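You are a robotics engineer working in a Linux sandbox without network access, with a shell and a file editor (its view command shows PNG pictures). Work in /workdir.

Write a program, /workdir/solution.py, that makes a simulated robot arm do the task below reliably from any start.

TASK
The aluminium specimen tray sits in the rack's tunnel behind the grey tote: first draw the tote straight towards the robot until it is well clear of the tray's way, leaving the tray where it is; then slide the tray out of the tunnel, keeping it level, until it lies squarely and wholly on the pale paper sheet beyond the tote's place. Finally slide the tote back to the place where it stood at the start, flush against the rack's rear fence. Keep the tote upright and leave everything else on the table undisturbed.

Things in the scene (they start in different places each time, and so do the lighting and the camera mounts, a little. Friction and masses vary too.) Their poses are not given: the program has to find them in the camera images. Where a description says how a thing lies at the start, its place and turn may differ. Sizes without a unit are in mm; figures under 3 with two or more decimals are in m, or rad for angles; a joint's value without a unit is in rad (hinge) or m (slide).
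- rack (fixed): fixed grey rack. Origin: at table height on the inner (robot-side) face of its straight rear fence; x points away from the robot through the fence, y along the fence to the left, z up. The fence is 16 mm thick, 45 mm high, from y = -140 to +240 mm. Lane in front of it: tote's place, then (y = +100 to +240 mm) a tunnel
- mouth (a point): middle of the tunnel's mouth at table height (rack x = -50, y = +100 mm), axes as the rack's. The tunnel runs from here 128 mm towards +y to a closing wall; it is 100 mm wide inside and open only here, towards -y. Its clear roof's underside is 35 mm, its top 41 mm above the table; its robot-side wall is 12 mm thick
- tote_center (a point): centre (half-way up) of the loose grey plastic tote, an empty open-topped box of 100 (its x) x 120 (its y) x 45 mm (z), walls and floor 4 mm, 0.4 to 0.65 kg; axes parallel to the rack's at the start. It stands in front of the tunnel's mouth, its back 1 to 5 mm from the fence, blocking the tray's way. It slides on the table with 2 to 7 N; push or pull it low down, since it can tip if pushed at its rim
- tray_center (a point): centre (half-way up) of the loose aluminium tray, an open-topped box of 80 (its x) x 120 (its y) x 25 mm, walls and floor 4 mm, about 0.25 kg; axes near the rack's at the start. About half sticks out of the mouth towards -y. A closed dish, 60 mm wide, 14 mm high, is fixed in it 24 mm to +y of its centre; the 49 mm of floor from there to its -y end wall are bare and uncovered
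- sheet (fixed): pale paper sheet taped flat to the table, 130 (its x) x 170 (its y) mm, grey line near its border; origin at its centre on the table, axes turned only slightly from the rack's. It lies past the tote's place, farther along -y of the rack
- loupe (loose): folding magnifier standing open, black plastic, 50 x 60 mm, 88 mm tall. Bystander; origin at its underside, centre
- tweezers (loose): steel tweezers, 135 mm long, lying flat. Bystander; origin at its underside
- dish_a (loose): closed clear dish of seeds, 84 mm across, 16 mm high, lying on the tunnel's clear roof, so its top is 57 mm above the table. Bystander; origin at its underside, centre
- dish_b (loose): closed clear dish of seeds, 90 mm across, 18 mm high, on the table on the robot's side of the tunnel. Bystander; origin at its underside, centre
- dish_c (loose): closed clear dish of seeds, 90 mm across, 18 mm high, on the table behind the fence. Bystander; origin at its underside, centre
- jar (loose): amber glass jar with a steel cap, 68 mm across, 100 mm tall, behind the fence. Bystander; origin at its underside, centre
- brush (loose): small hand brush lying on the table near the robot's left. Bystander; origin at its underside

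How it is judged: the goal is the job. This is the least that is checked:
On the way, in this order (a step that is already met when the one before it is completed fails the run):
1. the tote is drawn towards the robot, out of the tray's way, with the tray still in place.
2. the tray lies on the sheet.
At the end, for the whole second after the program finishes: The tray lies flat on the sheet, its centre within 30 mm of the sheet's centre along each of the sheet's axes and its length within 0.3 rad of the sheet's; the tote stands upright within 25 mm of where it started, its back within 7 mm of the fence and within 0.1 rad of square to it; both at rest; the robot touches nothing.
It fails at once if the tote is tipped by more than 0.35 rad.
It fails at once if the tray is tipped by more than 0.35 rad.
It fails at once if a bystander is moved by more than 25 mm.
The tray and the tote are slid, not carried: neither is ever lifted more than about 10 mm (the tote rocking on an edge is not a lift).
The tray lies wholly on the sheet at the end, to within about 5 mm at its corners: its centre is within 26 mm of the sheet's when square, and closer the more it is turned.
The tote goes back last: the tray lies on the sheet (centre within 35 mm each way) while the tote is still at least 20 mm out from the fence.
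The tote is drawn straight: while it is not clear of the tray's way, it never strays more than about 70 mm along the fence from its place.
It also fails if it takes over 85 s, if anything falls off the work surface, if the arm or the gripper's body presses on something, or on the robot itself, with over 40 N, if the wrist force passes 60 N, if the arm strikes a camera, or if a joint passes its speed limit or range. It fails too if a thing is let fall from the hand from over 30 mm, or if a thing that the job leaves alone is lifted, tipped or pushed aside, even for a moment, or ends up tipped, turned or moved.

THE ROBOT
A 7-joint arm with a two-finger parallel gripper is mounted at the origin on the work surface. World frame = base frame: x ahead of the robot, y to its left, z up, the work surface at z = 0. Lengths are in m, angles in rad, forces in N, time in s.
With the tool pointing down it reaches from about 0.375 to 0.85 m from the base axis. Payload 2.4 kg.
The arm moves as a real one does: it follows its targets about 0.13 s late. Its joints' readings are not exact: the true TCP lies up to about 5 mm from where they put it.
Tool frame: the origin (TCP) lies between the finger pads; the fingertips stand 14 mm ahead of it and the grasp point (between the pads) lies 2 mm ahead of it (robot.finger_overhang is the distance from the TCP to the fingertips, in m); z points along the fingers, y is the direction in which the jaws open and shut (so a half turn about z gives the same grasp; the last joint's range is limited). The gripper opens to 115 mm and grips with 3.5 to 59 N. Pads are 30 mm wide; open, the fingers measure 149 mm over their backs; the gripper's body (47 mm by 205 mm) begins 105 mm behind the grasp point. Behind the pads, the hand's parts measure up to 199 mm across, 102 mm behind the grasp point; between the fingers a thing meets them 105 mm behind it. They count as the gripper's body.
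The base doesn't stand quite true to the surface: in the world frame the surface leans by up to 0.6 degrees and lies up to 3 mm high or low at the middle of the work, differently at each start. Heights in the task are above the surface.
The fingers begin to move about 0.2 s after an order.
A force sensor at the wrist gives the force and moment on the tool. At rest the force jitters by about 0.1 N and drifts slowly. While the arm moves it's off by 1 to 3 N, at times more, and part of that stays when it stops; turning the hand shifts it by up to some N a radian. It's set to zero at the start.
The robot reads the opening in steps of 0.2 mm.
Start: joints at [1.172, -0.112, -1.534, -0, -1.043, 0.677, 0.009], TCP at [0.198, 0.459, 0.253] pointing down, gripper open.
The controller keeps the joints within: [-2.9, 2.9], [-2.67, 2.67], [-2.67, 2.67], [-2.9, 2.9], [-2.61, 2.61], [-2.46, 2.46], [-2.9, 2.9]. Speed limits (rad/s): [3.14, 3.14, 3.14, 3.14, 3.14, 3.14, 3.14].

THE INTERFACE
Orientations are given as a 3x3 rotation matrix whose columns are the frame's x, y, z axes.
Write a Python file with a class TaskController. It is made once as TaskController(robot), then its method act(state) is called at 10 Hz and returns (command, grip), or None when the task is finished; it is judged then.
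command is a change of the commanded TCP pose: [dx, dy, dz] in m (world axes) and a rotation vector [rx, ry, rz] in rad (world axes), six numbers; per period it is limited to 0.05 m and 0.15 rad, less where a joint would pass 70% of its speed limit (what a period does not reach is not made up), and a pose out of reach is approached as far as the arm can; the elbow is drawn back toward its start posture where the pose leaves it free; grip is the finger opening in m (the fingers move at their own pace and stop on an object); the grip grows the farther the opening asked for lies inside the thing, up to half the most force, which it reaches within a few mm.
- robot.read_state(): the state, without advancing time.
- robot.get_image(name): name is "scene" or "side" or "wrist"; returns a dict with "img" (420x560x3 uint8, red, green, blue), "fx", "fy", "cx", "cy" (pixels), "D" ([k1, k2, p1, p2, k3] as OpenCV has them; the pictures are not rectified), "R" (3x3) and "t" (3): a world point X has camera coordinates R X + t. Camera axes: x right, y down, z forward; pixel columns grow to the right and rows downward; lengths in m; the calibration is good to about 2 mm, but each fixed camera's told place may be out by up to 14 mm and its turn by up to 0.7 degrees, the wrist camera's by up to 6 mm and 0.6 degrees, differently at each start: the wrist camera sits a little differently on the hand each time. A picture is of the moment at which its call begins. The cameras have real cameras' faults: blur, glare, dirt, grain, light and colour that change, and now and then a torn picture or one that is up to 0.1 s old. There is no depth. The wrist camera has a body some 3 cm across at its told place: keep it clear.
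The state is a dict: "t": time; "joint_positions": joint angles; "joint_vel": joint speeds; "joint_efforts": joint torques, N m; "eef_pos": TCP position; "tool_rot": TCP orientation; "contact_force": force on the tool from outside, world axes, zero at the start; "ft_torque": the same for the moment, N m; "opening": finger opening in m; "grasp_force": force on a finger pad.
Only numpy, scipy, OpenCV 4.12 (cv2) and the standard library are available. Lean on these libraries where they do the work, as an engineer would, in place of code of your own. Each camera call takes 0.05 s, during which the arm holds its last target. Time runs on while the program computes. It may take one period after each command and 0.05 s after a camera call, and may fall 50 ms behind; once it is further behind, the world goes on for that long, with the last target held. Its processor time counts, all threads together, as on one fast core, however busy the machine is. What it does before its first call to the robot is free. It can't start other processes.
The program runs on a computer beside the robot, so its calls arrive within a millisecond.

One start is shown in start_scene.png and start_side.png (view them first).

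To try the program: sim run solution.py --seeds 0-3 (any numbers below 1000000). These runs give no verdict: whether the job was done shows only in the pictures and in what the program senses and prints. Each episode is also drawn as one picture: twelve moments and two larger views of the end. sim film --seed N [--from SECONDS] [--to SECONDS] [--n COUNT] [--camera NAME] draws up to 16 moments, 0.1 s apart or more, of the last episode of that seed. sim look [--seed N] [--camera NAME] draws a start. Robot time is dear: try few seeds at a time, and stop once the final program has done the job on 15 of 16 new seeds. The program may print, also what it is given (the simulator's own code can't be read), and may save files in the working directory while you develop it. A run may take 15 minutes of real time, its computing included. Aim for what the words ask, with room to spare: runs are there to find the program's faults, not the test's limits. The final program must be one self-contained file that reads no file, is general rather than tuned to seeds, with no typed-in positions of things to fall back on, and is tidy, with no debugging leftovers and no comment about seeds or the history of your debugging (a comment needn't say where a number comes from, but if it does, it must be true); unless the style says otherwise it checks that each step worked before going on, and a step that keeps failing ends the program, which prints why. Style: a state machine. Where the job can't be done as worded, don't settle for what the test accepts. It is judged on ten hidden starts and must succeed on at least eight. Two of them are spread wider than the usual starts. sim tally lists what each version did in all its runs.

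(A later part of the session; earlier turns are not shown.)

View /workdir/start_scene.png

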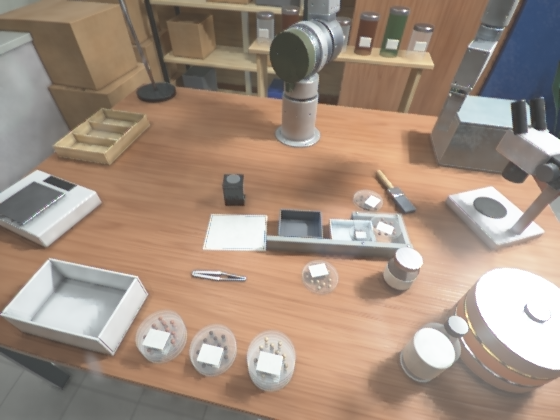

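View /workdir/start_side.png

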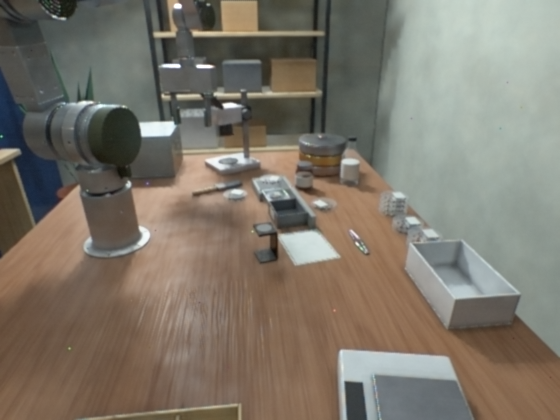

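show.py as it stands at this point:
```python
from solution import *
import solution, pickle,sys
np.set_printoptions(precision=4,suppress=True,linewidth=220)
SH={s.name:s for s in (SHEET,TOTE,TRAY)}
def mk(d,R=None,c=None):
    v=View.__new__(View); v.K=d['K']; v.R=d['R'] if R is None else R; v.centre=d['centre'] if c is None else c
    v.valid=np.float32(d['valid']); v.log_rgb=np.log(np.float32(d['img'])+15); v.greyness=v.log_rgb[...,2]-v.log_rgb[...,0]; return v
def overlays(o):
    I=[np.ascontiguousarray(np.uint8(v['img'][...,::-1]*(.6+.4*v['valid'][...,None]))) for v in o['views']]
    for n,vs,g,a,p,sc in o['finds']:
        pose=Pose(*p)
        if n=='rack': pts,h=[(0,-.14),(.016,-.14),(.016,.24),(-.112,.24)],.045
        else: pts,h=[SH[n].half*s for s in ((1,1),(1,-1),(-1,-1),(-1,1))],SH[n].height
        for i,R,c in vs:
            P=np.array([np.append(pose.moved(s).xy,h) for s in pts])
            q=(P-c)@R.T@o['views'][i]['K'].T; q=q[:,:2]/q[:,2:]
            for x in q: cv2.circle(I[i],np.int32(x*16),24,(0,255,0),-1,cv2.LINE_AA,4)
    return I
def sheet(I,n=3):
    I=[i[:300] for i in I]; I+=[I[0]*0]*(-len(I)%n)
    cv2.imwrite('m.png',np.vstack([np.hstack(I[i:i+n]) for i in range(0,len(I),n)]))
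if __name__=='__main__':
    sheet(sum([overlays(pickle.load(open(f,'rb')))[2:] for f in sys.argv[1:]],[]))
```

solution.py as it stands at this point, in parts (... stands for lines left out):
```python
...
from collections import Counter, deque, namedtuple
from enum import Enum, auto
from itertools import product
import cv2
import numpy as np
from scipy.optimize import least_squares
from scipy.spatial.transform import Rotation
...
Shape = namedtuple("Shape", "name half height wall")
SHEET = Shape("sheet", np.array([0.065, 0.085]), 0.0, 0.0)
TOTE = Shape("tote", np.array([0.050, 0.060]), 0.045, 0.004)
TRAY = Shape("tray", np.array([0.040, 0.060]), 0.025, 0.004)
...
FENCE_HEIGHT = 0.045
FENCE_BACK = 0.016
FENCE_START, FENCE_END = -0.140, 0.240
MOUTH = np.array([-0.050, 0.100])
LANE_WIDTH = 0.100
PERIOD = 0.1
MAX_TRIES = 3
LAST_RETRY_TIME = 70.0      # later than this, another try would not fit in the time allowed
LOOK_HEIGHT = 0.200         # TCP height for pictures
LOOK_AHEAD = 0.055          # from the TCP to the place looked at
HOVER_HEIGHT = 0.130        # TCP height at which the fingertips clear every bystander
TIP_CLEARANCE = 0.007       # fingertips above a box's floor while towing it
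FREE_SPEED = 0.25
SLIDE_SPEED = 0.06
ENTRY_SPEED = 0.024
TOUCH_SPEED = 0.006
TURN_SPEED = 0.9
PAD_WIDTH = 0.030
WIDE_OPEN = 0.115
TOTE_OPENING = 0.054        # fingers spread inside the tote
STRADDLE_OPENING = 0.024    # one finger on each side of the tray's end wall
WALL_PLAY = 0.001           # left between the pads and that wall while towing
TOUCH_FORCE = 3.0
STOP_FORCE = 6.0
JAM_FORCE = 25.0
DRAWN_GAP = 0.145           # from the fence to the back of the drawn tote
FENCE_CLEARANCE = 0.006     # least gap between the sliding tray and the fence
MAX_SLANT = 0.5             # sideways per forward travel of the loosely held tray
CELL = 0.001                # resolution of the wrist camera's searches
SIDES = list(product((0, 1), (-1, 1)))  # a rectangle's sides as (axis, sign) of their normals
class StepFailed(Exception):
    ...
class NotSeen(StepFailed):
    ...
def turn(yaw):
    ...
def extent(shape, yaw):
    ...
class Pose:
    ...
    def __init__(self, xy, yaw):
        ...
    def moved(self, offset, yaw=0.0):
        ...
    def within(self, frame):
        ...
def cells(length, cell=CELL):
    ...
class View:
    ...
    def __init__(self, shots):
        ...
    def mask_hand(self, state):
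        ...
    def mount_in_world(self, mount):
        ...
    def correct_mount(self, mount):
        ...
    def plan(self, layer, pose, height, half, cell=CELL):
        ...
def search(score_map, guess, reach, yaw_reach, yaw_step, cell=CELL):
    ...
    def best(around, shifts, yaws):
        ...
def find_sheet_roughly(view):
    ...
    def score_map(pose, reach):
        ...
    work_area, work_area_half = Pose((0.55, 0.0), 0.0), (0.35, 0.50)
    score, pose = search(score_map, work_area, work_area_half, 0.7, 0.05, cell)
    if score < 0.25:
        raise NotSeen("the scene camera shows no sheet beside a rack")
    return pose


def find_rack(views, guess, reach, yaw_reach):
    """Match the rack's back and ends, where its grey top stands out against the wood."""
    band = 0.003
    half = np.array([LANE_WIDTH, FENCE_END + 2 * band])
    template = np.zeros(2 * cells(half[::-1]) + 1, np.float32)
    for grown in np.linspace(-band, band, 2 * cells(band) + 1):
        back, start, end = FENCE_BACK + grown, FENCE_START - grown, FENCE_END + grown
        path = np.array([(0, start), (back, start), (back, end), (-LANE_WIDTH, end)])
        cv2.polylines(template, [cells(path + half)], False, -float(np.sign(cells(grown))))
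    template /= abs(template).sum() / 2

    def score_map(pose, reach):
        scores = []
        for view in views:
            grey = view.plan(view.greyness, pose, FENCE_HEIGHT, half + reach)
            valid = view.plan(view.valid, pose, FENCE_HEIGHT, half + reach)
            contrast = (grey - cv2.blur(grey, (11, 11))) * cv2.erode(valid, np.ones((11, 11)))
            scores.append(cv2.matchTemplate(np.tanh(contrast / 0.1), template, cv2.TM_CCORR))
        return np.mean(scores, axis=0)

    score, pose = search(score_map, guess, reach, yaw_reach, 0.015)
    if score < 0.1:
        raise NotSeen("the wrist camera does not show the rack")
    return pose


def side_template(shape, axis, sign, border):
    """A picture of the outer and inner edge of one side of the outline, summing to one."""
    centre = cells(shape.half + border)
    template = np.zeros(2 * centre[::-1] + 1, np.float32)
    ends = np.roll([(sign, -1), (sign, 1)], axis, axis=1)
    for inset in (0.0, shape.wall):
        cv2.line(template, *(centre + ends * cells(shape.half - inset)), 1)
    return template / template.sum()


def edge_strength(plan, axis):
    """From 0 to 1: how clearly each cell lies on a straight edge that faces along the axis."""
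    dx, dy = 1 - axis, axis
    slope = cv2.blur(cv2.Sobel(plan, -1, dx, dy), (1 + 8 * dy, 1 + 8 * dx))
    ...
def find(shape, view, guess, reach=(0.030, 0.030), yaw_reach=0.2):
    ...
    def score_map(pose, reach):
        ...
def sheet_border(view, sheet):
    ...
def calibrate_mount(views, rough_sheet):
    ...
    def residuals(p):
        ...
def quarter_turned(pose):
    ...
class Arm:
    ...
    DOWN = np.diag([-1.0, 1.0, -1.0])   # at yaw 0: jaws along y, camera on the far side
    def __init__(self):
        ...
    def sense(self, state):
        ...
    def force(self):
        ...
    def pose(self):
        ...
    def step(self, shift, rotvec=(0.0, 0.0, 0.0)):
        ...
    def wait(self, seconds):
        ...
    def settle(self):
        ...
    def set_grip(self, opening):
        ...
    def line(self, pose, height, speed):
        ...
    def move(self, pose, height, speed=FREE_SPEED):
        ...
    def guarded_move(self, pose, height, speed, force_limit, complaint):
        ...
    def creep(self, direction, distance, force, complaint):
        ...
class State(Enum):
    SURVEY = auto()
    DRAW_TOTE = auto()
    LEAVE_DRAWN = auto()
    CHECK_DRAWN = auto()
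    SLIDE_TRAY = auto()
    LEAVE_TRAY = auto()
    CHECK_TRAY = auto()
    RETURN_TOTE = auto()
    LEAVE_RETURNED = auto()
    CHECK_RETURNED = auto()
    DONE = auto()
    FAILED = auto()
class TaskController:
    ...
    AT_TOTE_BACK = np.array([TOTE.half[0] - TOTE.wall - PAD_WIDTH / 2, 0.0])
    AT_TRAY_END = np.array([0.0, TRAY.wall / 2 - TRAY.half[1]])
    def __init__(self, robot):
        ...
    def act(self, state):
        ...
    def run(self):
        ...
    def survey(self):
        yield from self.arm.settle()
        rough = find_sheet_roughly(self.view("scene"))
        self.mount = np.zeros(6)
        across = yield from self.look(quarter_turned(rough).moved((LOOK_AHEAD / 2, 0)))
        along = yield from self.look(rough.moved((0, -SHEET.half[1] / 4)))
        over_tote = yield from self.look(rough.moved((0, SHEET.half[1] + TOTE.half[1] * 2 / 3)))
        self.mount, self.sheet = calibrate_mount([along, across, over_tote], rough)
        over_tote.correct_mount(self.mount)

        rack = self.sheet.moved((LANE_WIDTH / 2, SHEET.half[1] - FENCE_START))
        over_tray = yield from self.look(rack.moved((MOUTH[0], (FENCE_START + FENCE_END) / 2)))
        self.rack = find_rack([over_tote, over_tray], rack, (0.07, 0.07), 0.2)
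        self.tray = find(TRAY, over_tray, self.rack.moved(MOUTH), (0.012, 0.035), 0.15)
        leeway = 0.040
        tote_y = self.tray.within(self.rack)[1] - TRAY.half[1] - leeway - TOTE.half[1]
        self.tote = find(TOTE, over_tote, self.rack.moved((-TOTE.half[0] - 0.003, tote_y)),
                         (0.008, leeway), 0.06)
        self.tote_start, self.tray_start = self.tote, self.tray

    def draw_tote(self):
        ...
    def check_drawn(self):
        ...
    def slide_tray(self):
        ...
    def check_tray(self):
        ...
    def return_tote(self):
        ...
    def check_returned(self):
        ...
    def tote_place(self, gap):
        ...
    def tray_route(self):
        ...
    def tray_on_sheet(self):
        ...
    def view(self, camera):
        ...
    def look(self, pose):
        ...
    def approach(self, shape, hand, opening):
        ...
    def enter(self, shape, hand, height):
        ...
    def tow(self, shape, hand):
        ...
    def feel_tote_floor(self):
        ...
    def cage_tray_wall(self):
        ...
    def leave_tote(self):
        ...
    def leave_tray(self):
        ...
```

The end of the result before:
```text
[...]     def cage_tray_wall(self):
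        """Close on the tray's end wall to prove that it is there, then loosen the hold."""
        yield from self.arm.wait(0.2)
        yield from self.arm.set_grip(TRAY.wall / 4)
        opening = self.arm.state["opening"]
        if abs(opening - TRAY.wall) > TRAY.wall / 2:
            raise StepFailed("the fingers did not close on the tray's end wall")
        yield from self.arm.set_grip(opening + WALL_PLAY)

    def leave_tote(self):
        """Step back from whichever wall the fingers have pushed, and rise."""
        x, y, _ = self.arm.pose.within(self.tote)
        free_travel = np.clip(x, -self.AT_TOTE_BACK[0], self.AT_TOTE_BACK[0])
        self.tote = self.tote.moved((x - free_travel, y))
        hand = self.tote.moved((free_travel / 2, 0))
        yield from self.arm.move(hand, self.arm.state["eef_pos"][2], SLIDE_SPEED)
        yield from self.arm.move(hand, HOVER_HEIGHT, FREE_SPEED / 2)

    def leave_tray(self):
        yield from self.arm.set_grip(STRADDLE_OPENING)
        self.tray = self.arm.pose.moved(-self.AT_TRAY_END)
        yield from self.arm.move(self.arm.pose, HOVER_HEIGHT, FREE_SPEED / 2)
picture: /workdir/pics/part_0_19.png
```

```bash
cd /workdir; sim run solution.py --seeds 1000-1003; sim run solution.py --seeds 1004-1007
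```

View /workdir/pics/part_0_19.png

```text
seed 1000: ran (59.93 s, 3.08 s of it while the program computed)
  peaks (forces smoothed over 0.04 s; joint_speed as a share of its limit): {'wrist_N': 11.61, 'joint_speed': 0.37}
  printed:
    Done: the tray is on the sheet and the tote is back against the fence.
seed 1001: ran (60.44 s, 3.09 s of it while the program computed)
  peaks (forces smoothed over 0.04 s; joint_speed as a share of its limit): {'wrist_N': 12.1, 'joint_speed': 0.37}
  printed:
    Done: the tray is on the sheet and the tote is back against the fence.
seed 1002: ran (59.11 s, 3.16 s of it while the program computed)
  peaks (forces smoothed over 0.04 s; joint_speed as a share of its limit): {'wrist_N': 11.42, 'joint_speed': 0.36}
  printed:
    Done: the tray is on the sheet and the tote is back against the fence.
seed 1003: ran (59.9 s, 3.05 s of it while the program computed)
  peaks (forces smoothed over 0.04 s; joint_speed as a share of its limit): {'wrist_N': 11.55, 'joint_speed': 0.36}
  printed:
    Done: the tray is on the sheet and the tote is back against the fence.
seed 1000 drawn, picture: /workdir/pics/film_32_1000.png
seed 1001 drawn, picture: /workdir/pics/film_32_1001.png
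seed 1002 drawn, picture: /workdir/pics/film_32_1002.png
seed 1003 drawn, picture: /workdir/pics/film_32_1003.png
4 run
seed 1004: ran (59.29 s, 3.14 s of it while the program computed)
  peaks (forces smoothed over 0.04 s; joint_speed as a share of its limit): {'wrist_N': 11.2, 'joint_speed': 0.37}
  printed:
    Done: the tray is on the sheet and the tote is back against the fence.
seed 1005: ran (59.45 s, 3.0 s of it while the program computed)
  peaks (forces smoothed over 0.04 s; joint_speed as a share of its limit): {'wrist_N': 12.17, 'joint_speed': 0.37}
  printed:
    Done: the tray is on the sheet and the tote is back against the fence.
seed 1006: ran (59.02 s, 3.17 s of it while the program computed)
  peaks (forces smoothed over 0.04 s; joint_speed as a share of its limit): {'wrist_N': 11.35, 'joint_speed': 0.37}
  printed:
    Done: the tray is on the sheet and the tote is back against the fence.
seed 1007: ran (59.33 s, 3.08 s of it while the program computed)
  peaks (forces smoothed over 0.04 s; joint_speed as a share of its limit): {'wrist_N': 11.44, 'joint_speed': 0.37}
  printed:
    Done: the tray is on the sheet and the tote is back against the fence.
seed 1004 drawn, picture: /workdir/pics/film_36_1004.png
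seed 1005 drawn, picture: /workdir/pics/film_36_1005.png
seed 1006 drawn, picture: /workdir/pics/film_36_1006.png
seed 1007 drawn, picture: /workdir/pics/film_36_1007.png
4 run
```

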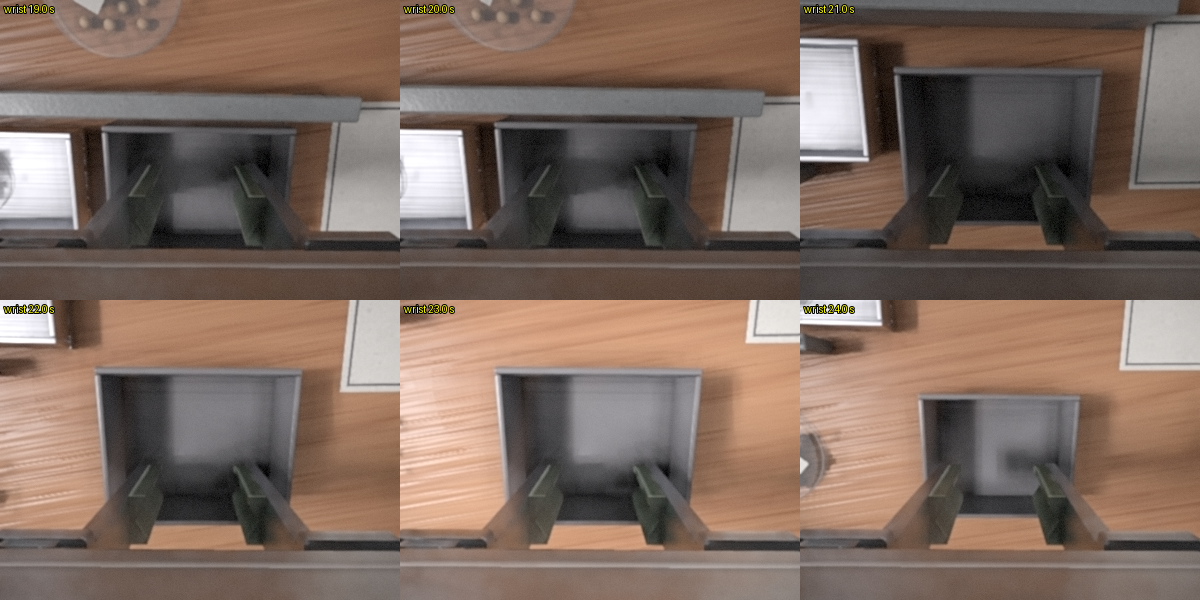

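```bash
cd /workdir; sim run solution.py --seeds 1008-1011 | grep -v drawn; sim run solution.py --seeds 1012-1015 | grep -v drawn; sim tally
python3 - <<'E'
import cv2,glob,numpy as np
F=[cv2.imread(glob.glob(f'pics/film_*_{s}.png')[0]) for s in range(1000,1016)]
I=[cv2.resize(f[675:1000,:600],None,fx=.75,fy=.75,interpolation=cv2.INTER_AREA) for f in F]
cv2.imwrite('m.png',np.vstack([np.hstack(I[i:i+4]) for i in range(0,16,4)]))
I=[cv2.resize(np.hstack([f[65:170,70:250],f[450+65:450+170,970:1150]]),None,fx=1.8,fy=1.8,interpolation=cv2.INTER_CUBIC) for f in F]
I+=[I[0]*0]*2
cv2.imwrite('m0.png',np.vstack([np.hstack(I[i:i+3]) for i in range(0,18,3)]))
E
```

View /workdir/m.png

View /workdir/m0.png

```text
seed 1008: ran (58.1 s, 3.05 s of it while the program computed)
  peaks (forces smoothed over 0.04 s; joint_speed as a share of its limit): {'wrist_N': 13.04, 'joint_speed': 0.37}
  printed:
    Done: the tray is on the sheet and the tote is back against the fence.
seed 1009: ran (38.63 s, 5.97 s of it while the program computed)
  peaks (forces smoothed over 0.04 s; joint_speed as a share of its limit): {'wrist_N': 1.51, 'joint_speed': 0.5}
  printed:
    SURVEY failed: the wrist camera does not show the tote
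    SURVEY failed: the wrist camera does not show the tote
    SURVEY failed: the wrist camera does not show the tote
    Giving up, with no tries or time left: the wrist camera does not show the tote
seed 1010: ran (58.68 s, 3.03 s of it while the program computed)
  peaks (forces smoothed over 0.04 s; joint_speed as a share of its limit): {'wrist_N': 11.96, 'joint_speed': 0.37}
  printed:
    Done: the tray is on the sheet and the tote is back against the fence.
seed 1011: ran (58.63 s, 3.08 s of it while the program computed)
  peaks (forces smoothed over 0.04 s; joint_speed as a share of its limit): {'wrist_N': 12.06, 'joint_speed': 0.37}
  printed:
    Done: the tray is on the sheet and the tote is back against the fence.
4 run
seed 1012: ran (59.03 s, 3.08 s of it while the program computed)
  peaks (forces smoothed over 0.04 s; joint_speed as a share of its limit): {'wrist_N': 11.7, 'joint_speed': 0.37}
  printed:
    Done: the tray is on the sheet and the tote is back against the fence.
seed 1013: ran (38.79 s, 3.14 s of it while the program computed)
  peaks (forces smoothed over 0.04 s; joint_speed as a share of its limit): {'wrist_N': 8.19, 'joint_speed': 0.37}
  printed:
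    CHECK_DRAWN failed: the tray is no longer in its place
    CHECK_DRAWN failed: the tray is no longer in its place
    CHECK_DRAWN failed: the tray is no longer in its place
    Giving up, with no tries or time left: the tray is no longer in its place
seed 1014: ran (59.92 s, 3.07 s of it while the program computed)
  peaks (forces smoothed over 0.04 s; joint_speed as a share of its limit): {'wrist_N': 11.85, 'joint_speed': 0.36}
  printed:
    Done: the tray is on the sheet and the tote is back against the fence.
seed 1015: ran (58.32 s, 3.07 s of it while the program computed)
  peaks (forces smoothed over 0.04 s; joint_speed as a share of its limit): {'wrist_N': 12.15, 'joint_speed': 0.38}
  printed:
    Done: the tray is on the sheet and the tote is back against the fence.
4 run
version 1, p0.py: 1 runs, on seeds 1; peak wrist force 1 N, highest fall 0 mm, largest shift of a thing to be left alone 0 mm
version 2, p1.py: 3 runs, on seeds 1-2,5; peak wrist force 1 N, highest fall 0 mm, largest shift of a thing to be left alone 0 mm
version 3, p0.py: 12 runs, on seeds 10-21; peak wrist force 1 N, highest fall 0 mm, largest shift of a thing to be left alone 0 mm
version 4, dev.py: 1 runs, on seeds 1; peak wrist force 31 N, highest fall 0 mm, largest shift of a thing to be left alone 14 mm
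version 5, p2.py: 1 runs, on seeds 1; peak wrist force 10 N, highest fall 0 mm, largest shift of a thing to be left alone 0 mm
version 6, dev.py: 1 runs, on seeds 1; peak wrist force 11 N, highest fall 0 mm, largest shift of a thing to be left alone 5 mm
version 7, dev.py: 4 runs, on seeds 2-5; peak wrist force 13 N, highest fall 0 mm, largest shift of a thing to be left alone 5 mm
version 8, dev.py: 4 runs, on seeds 14,16,19,21; peak wrist force 12 N, highest fall 0 mm, largest shift of a thing to be left alone 4 mm
version 9, fault.py: 1 runs, on seeds 21; peak wrist force 34 N, highest fall 0 mm, largest shift of a thing to be left alone 3 mm
version 10, solution.py as it stands: 16 runs, on seeds 1000-1015; peak wrist force 13 N, highest fall 0 mm, largest shift of a thing to be left alone 139 mm
```

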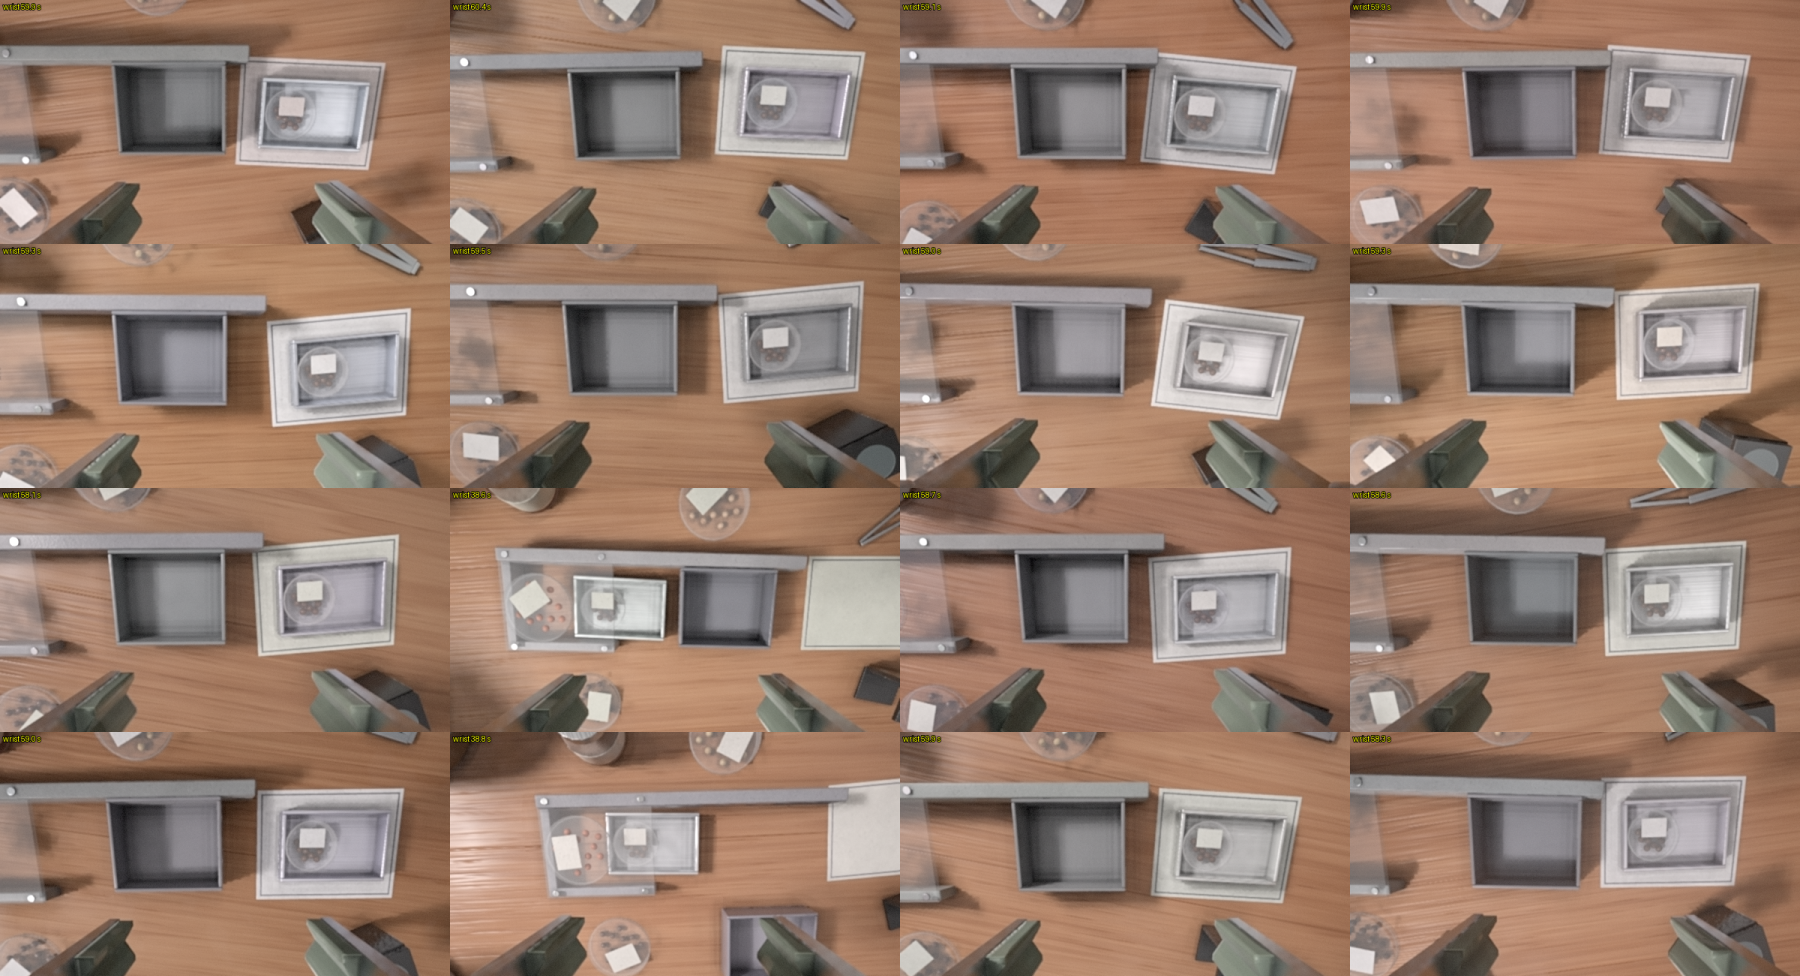

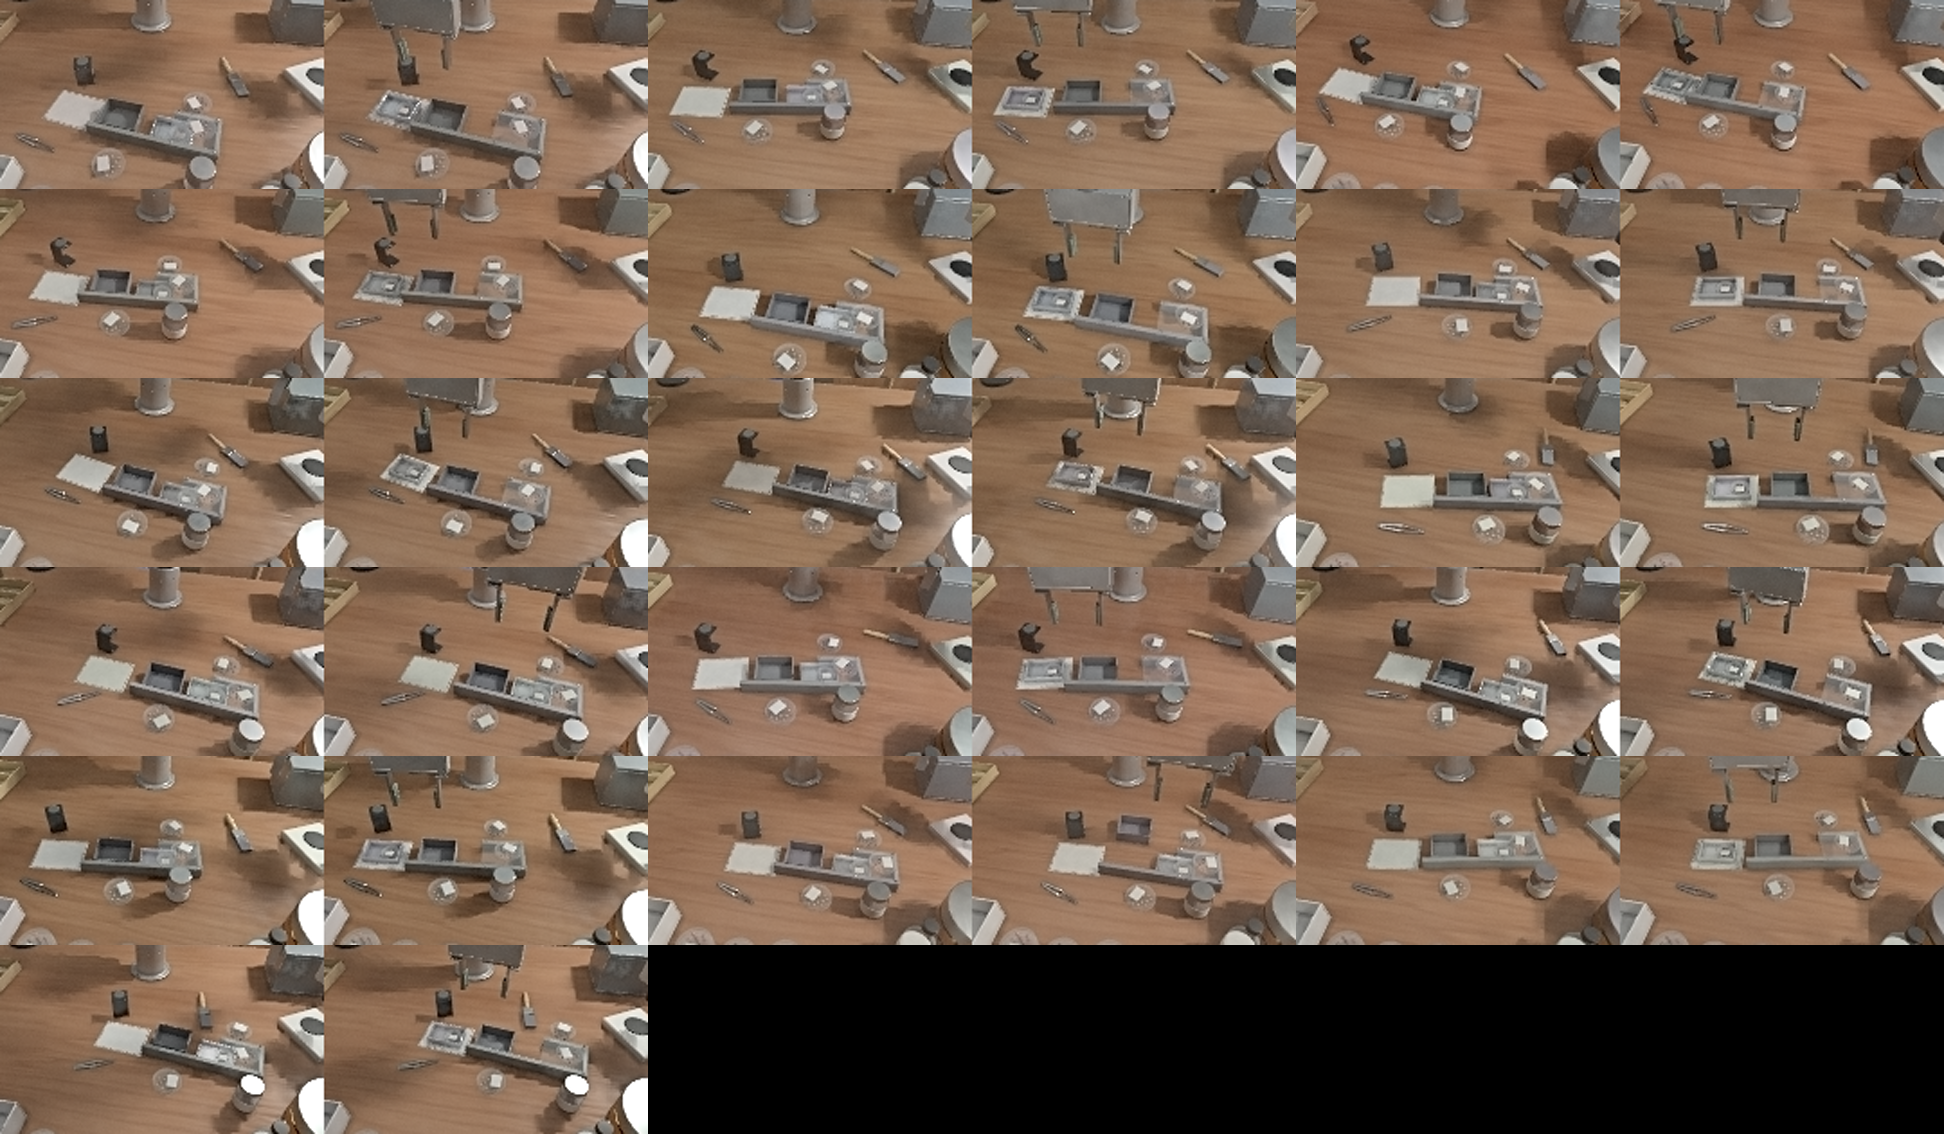

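```bash
cd /workdir; mv d/r_* old/; cat solution.py tail.py > surv.py; cat >> surv.py <<'E'
_T=TaskController
class TaskController(_T):
    def __init__(s,r):
        super().__init__(r); s.transitions={State.SURVEY:(s.survey,State.FAILED,State.FAILED)}
MAX_TRIES=1
E
sim run surv.py --seeds 1009,1013; python3 show.py d/r_*; python3 -c "
import pickle,glob
for f in sorted(glob.glob('d/r_*')): print(f,[(x[0],round(x[-1],2)) for x in pickle.load(open(f,'rb'))['finds']])"
```

View /workdir/m.png

```text
seed 1009: ran (14.31 s, 1.96 s of it while the program computed)
  peaks (forces smoothed over 0.04 s; joint_speed as a share of its limit): {'wrist_N': 1.51, 'joint_speed': 0.37}
  printed:
       nofind tote 0.2578386068344116
    SURVEY failed: the wrist camera does not show the tote
    Giving up, with no tries or time left: the wrist camera does not show the tote
    d/r_3296156.pkl tow None min radius 0.395
seed 1013: ran (14.48 s, 2.03 s of it while the program computed)
  peaks (forces smoothed over 0.04 s; joint_speed as a share of its limit): {'wrist_N': 1.68, 'joint_speed': 0.37}
  printed:
    12.2 SURVEY tote [-0.053 -0.008 -0.005] tray [-0.0492  0.126  -0.04  ] sheet:0.76 sheet:0.74 sheet:0.74 rack:0.88 tray:0.45 tote:0.69
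       rack [0.5835 0.0946] -0.016 sheet [-0.037  -0.1827  0.0625] mount [ 0.0029 -0.0011 -0.0045 -0.003   0.0001 -0.0037]
    d/r_3266585.pkl tow None min radius 0.401
seed 1009 drawn, picture: /workdir/pics/film_46_1009.png
seed 1013 drawn, picture: /workdir/pics/film_46_1013.png
2 run
d/r_3266585.pkl [('sheet', 0.76), ('sheet', 0.74), ('sheet', 0.74), ('rack', 0.88), ('tray', 0.45), ('tote', 0.69)]
d/r_3296156.pkl [('sheet', 0.77), ('sheet', 0.77), ('sheet', 0.77), ('rack', 1.02), ('tray', 0.44), ('tote', 0.26)]
```

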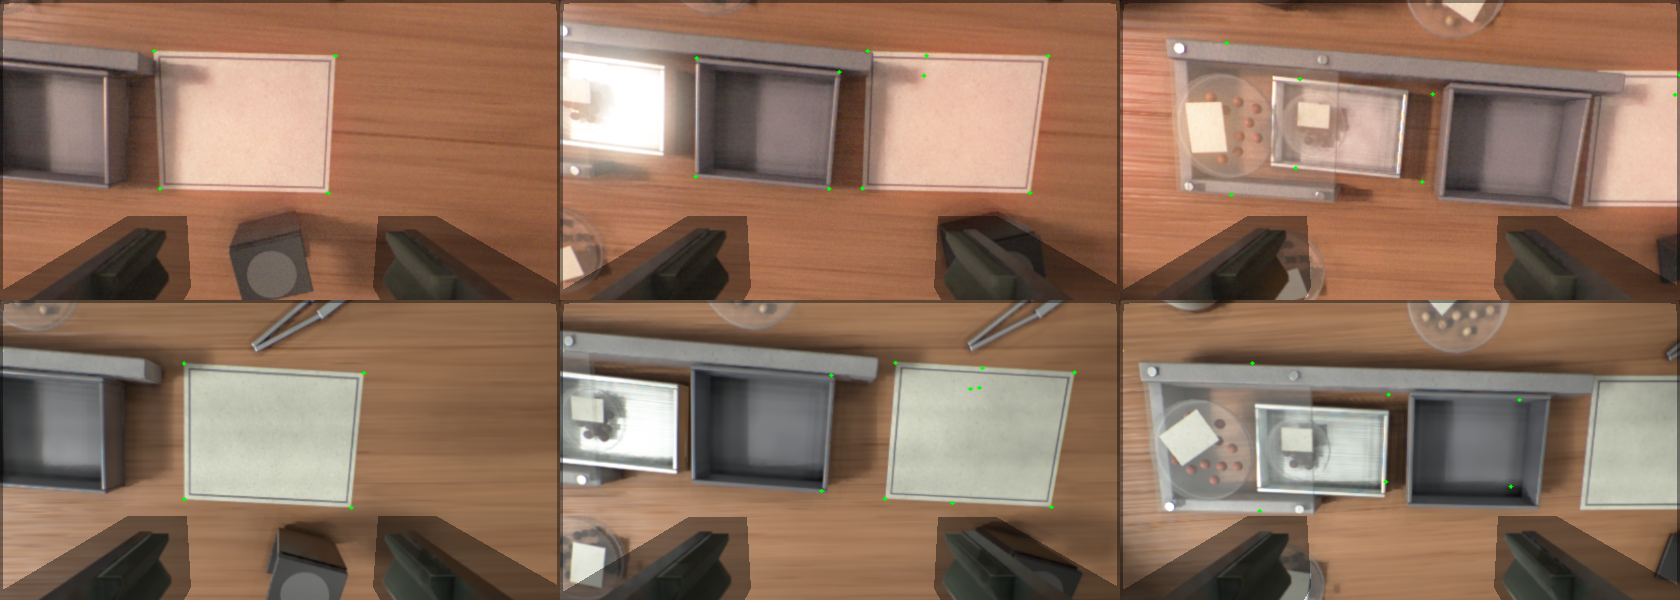

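```bash
cd /workdir; python3 - <<'E'
s=open('solution.py').read()
a=s.index("def find_rack"); b=s.index("def side_template")
s=s[:a]+'''def find_rack(views, guess, reach, yaw_reach):
    """Match the rack's back and ends, where its grey top stands out against the wood."""
    band, overrun = 0.003, 0.030
    # Each edge as (from, to, outward normal, weight). The short ones fix the place along
    # the fence, so they weigh more than their length; the last one must be absent.
    edges = [((FENCE_BACK, FENCE_START), (FENCE_BACK, FENCE_END), (1, 0), 1.0),
             ((-LANE_WIDTH, FENCE_END), (FENCE_BACK, FENCE_END), (0, 1), 0.7),
             ((0, FENCE_START), (FENCE_BACK, FENCE_START), (0, -1), 0.2),
             ((FENCE_BACK, FENCE_END), (FENCE_BACK, FENCE_END + overrun), (1, 0), -0.5)]
    half = np.array([LANE_WIDTH, FENCE_END + overrun])
    template = np.zeros(2 * cells(half[::-1]) + 1, np.float32)
    for start, end, normal, weight in edges:
        edge = np.zeros_like(template)
        for depth in range(-cells(band), cells(band) + 1):
            ends = cells(half + (start, end)) - depth * np.array(normal)
            cv2.line(edge, *ends, float(np.sign(depth)))
        template += weight * edge / abs(edge).sum()

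    def score_map(pose, reach):
        contrast = seen = 0
        for view in views:
            grey = view.plan(view.greyness, pose, FENCE_HEIGHT, half + reach)
            valid = view.plan(view.valid, pose, FENCE_HEIGHT, half + reach)
            valid = cv2.erode(valid, np.ones((11, 11)))
            contrast += valid * np.tanh((grey - cv2.blur(grey, (11, 11))) / 0.1)
            seen += valid
        return cv2.matchTemplate(contrast / seen.clip(1), template, cv2.TM_CCORR)

    score, pose = search(score_map, guess, reach, yaw_reach, 0.015)
    if score < 0.15:
        raise NotSeen("the wrist camera does not show the rack")
    return pose


'''+s[b:]
s=s.replace("self.rack.moved(MOUTH), (0.012, 0.035), 0.15)","self.rack.moved(MOUTH), (0.012, 0.050), 0.15)")
s=s.replace('''        over_tray = yield from self.look(rack.moved((MOUTH[0], (FENCE_START + FENCE_END) / 2)))''','''        over_tray = yield from self.look(rack.moved(MOUTH + self.AT_TRAY_END / 3))''')
s=s.replace("rack, (0.07, 0.07), 0.2)","rack, (0.08, 0.07), 0.25)")
open('solution.py','w').write(s)
E
cat > t5.py <<'E'
from show import *
import glob
np.set_printoptions(precision=3)
_s=search; R=[]
def S(sm,guess,reach,*a):
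    sc,p=_s(sm,guess,reach,*a)
    m=sm(p,np.array([.03,.12])); c=np.array(m.shape)//2; m[c[0]-9:c[0]+10,c[1]-9:c[1]+10]=0
    R.append(f'{sc:.2f}/{m.max():.2f}'); return sc,p
solution.search=S
rng=np.random.default_rng(0)
for f in glob.glob('d/r_*')+glob.glob('old/r_*'):
  o=pickle.load(open(f,'rb'))
  n,vs,g,a,p,sc=[x for x in o['finds'] if x[0]=='rack'][0]
  for bad in (0,1):
    R.clear(); V=[]
    for i,Rm,c in vs:
        d=dict(o['views'][i])
        if bad: d['img']=np.clip(cv2.GaussianBlur(d['img'],(0,0),1.0)*.65+60+rng.normal(0,4,d['img'].shape),0,255)
        V.append(mk(d,Rm,c))
    try:
        r=find_rack(V,Pose(*g),(.08,.07),.25)
        tr=find(TRAY,V[1],r.moved(MOUTH),(.012,.05),.15)
        to=find(TOTE,V[0],r.moved((-.053,tr.within(r)[1]-.16)),(.008,.04),.06)
        print(f[-11:] if not bad else '   degraded',r.within(Pose(*p)),tr.within(r),to.within(r),*R)
    except NotSeen as e: print(e,R)
o=pickle.load(open('d/r_3266585.pkl','rb')); n,vs,g,a,p,sc=o['finds'][3]; V=[mk(o['views'][i],Rm,c) for i,Rm,c in vs]
r=find_rack(V,Pose(*g),(.08,.07),.25); tr=find(TRAY,V[1],r.moved(MOUTH)); h=TRAY.half+.006
pl=V[0].plan(V[0].log_rgb,tr,.025,h); va=V[0].plan(V[0].valid,tr,.025,h)
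print('glared sides',[round(float((cv2.matchTemplate(va*edge_strength(pl,ax),T:=side_template(TRAY,ax,sg,.004),cv2.TM_CCORR)/cv2.matchTemplate(va,T,cv2.TM_CCORR).clip(.3)).max()),2) for ax,sg in SIDES])
E
python3 t5.py
```

```text
3266585.pkl [-0.001  0.049  0.   ] [-0.047  0.099 -0.035] [-0.052 -0.057 -0.005] 0.96/0.78 0.63/0.46 0.68/0.47
   degraded [-0.     0.049  0.002] [-0.048  0.101 -0.035] [-0.049 -0.056 -0.005] 0.51/0.45 0.48/0.32 0.51/0.34
3296156.pkl [0.    0.095 0.005] [-0.057  0.094 -0.02 ] [-0.049 -0.047  0.   ] 0.95/0.69 0.70/0.54 0.64/0.49
the wrist camera does not show the tray ['0.42/0.31', '0.30/0.52']
3421315.pkl [-0.     0.     0.003] [-0.056  0.11   0.005] [-0.053 -0.056 -0.005] 0.84/0.72 0.61/0.47 0.67/0.48
   degraded [-0.     0.001  0.003] [-0.056  0.109  0.01 ] [-0.053 -0.057 -0.005] 0.52/0.41 0.49/0.36 0.51/0.33
3433854.pkl [-0.  0.  0.] [-0.048  0.095  0.01 ] [-0.052 -0.051  0.005] 1.14/0.79 0.66/0.50 0.68/0.44
   degraded [0. 0. 0.] [-0.048  0.095  0.01 ] [-0.053 -0.051 -0.005] 0.59/0.44 0.47/0.35 0.48/0.34
3294061.pkl [ 0.     0.    -0.003] [-0.045  0.109  0.01 ] [-0.049 -0.031  0.   ] 0.97/0.74 0.67/0.55 0.73/0.50
the wrist camera does not show the tray ['0.41/0.32', '0.32/0.47']
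3411666.pkl [-0.     0.005  0.   ] [-0.047  0.095 -0.005] [-0.054 -0.052  0.005] 0.83/0.74 0.68/0.51 0.76/0.55
   degraded [-0.     0.005  0.   ] [-0.047  0.095  0.   ] [-0.054 -0.052  0.005] 0.46/0.42 0.51/0.38 0.58/0.41
3457597.pkl [0. 0. 0.] [-0.054  0.109  0.   ] [-0.053 -0.041  0.005] 1.06/0.82 0.62/0.49 0.61/0.54
   degraded [ 0.     0.    -0.003] [-0.054  0.109 -0.005] [-0.054 -0.041  0.   ] 0.53/0.40 0.46/0.34 0.43/0.36
3414080.pkl [-0.     0.001  0.003] [-0.056  0.108 -0.025] [-0.053 -0.054 -0.005] 0.93/0.61 0.64/0.48 0.73/0.55
   degraded [0.    0.    0.003] [-0.056  0.109 -0.025] [-0.053 -0.053 -0.005] 0.40/0.29 0.48/0.34 0.53/0.39
3449815.pkl [-0.     0.    -0.003] [-0.051  0.102 -0.025] [-0.052 -0.047  0.005] 1.01/0.78 0.64/0.49 0.76/0.49
   degraded [-0.     0.    -0.003] [-0.051  0.102 -0.025] [-0.052 -0.047  0.005] 0.55/0.43 0.49/0.35 0.59/0.35
3446098.pkl [0. 0. 0.] [-0.053  0.103 -0.02 ] [-0.052 -0.045  0.   ] 0.98/0.70 0.63/0.42 0.66/0.39
   degraded [ 0.     0.    -0.003] [-0.053  0.103 -0.02 ] [-0.052 -0.045  0.005] 0.50/0.38 0.47/0.32 0.47/0.29
3438698.pkl [-0.     0.    -0.003] [-0.045  0.103  0.005] [-0.048 -0.052  0.005] 1.03/0.85 0.62/0.47 0.73/0.50
   degraded [-0.  0.  0.] [-0.045  0.103  0.   ] [-0.048 -0.052  0.   ] 0.55/0.49 0.48/0.35 0.55/0.34
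glared sides [0.54, 0.56, 0.41, 0.0]
```

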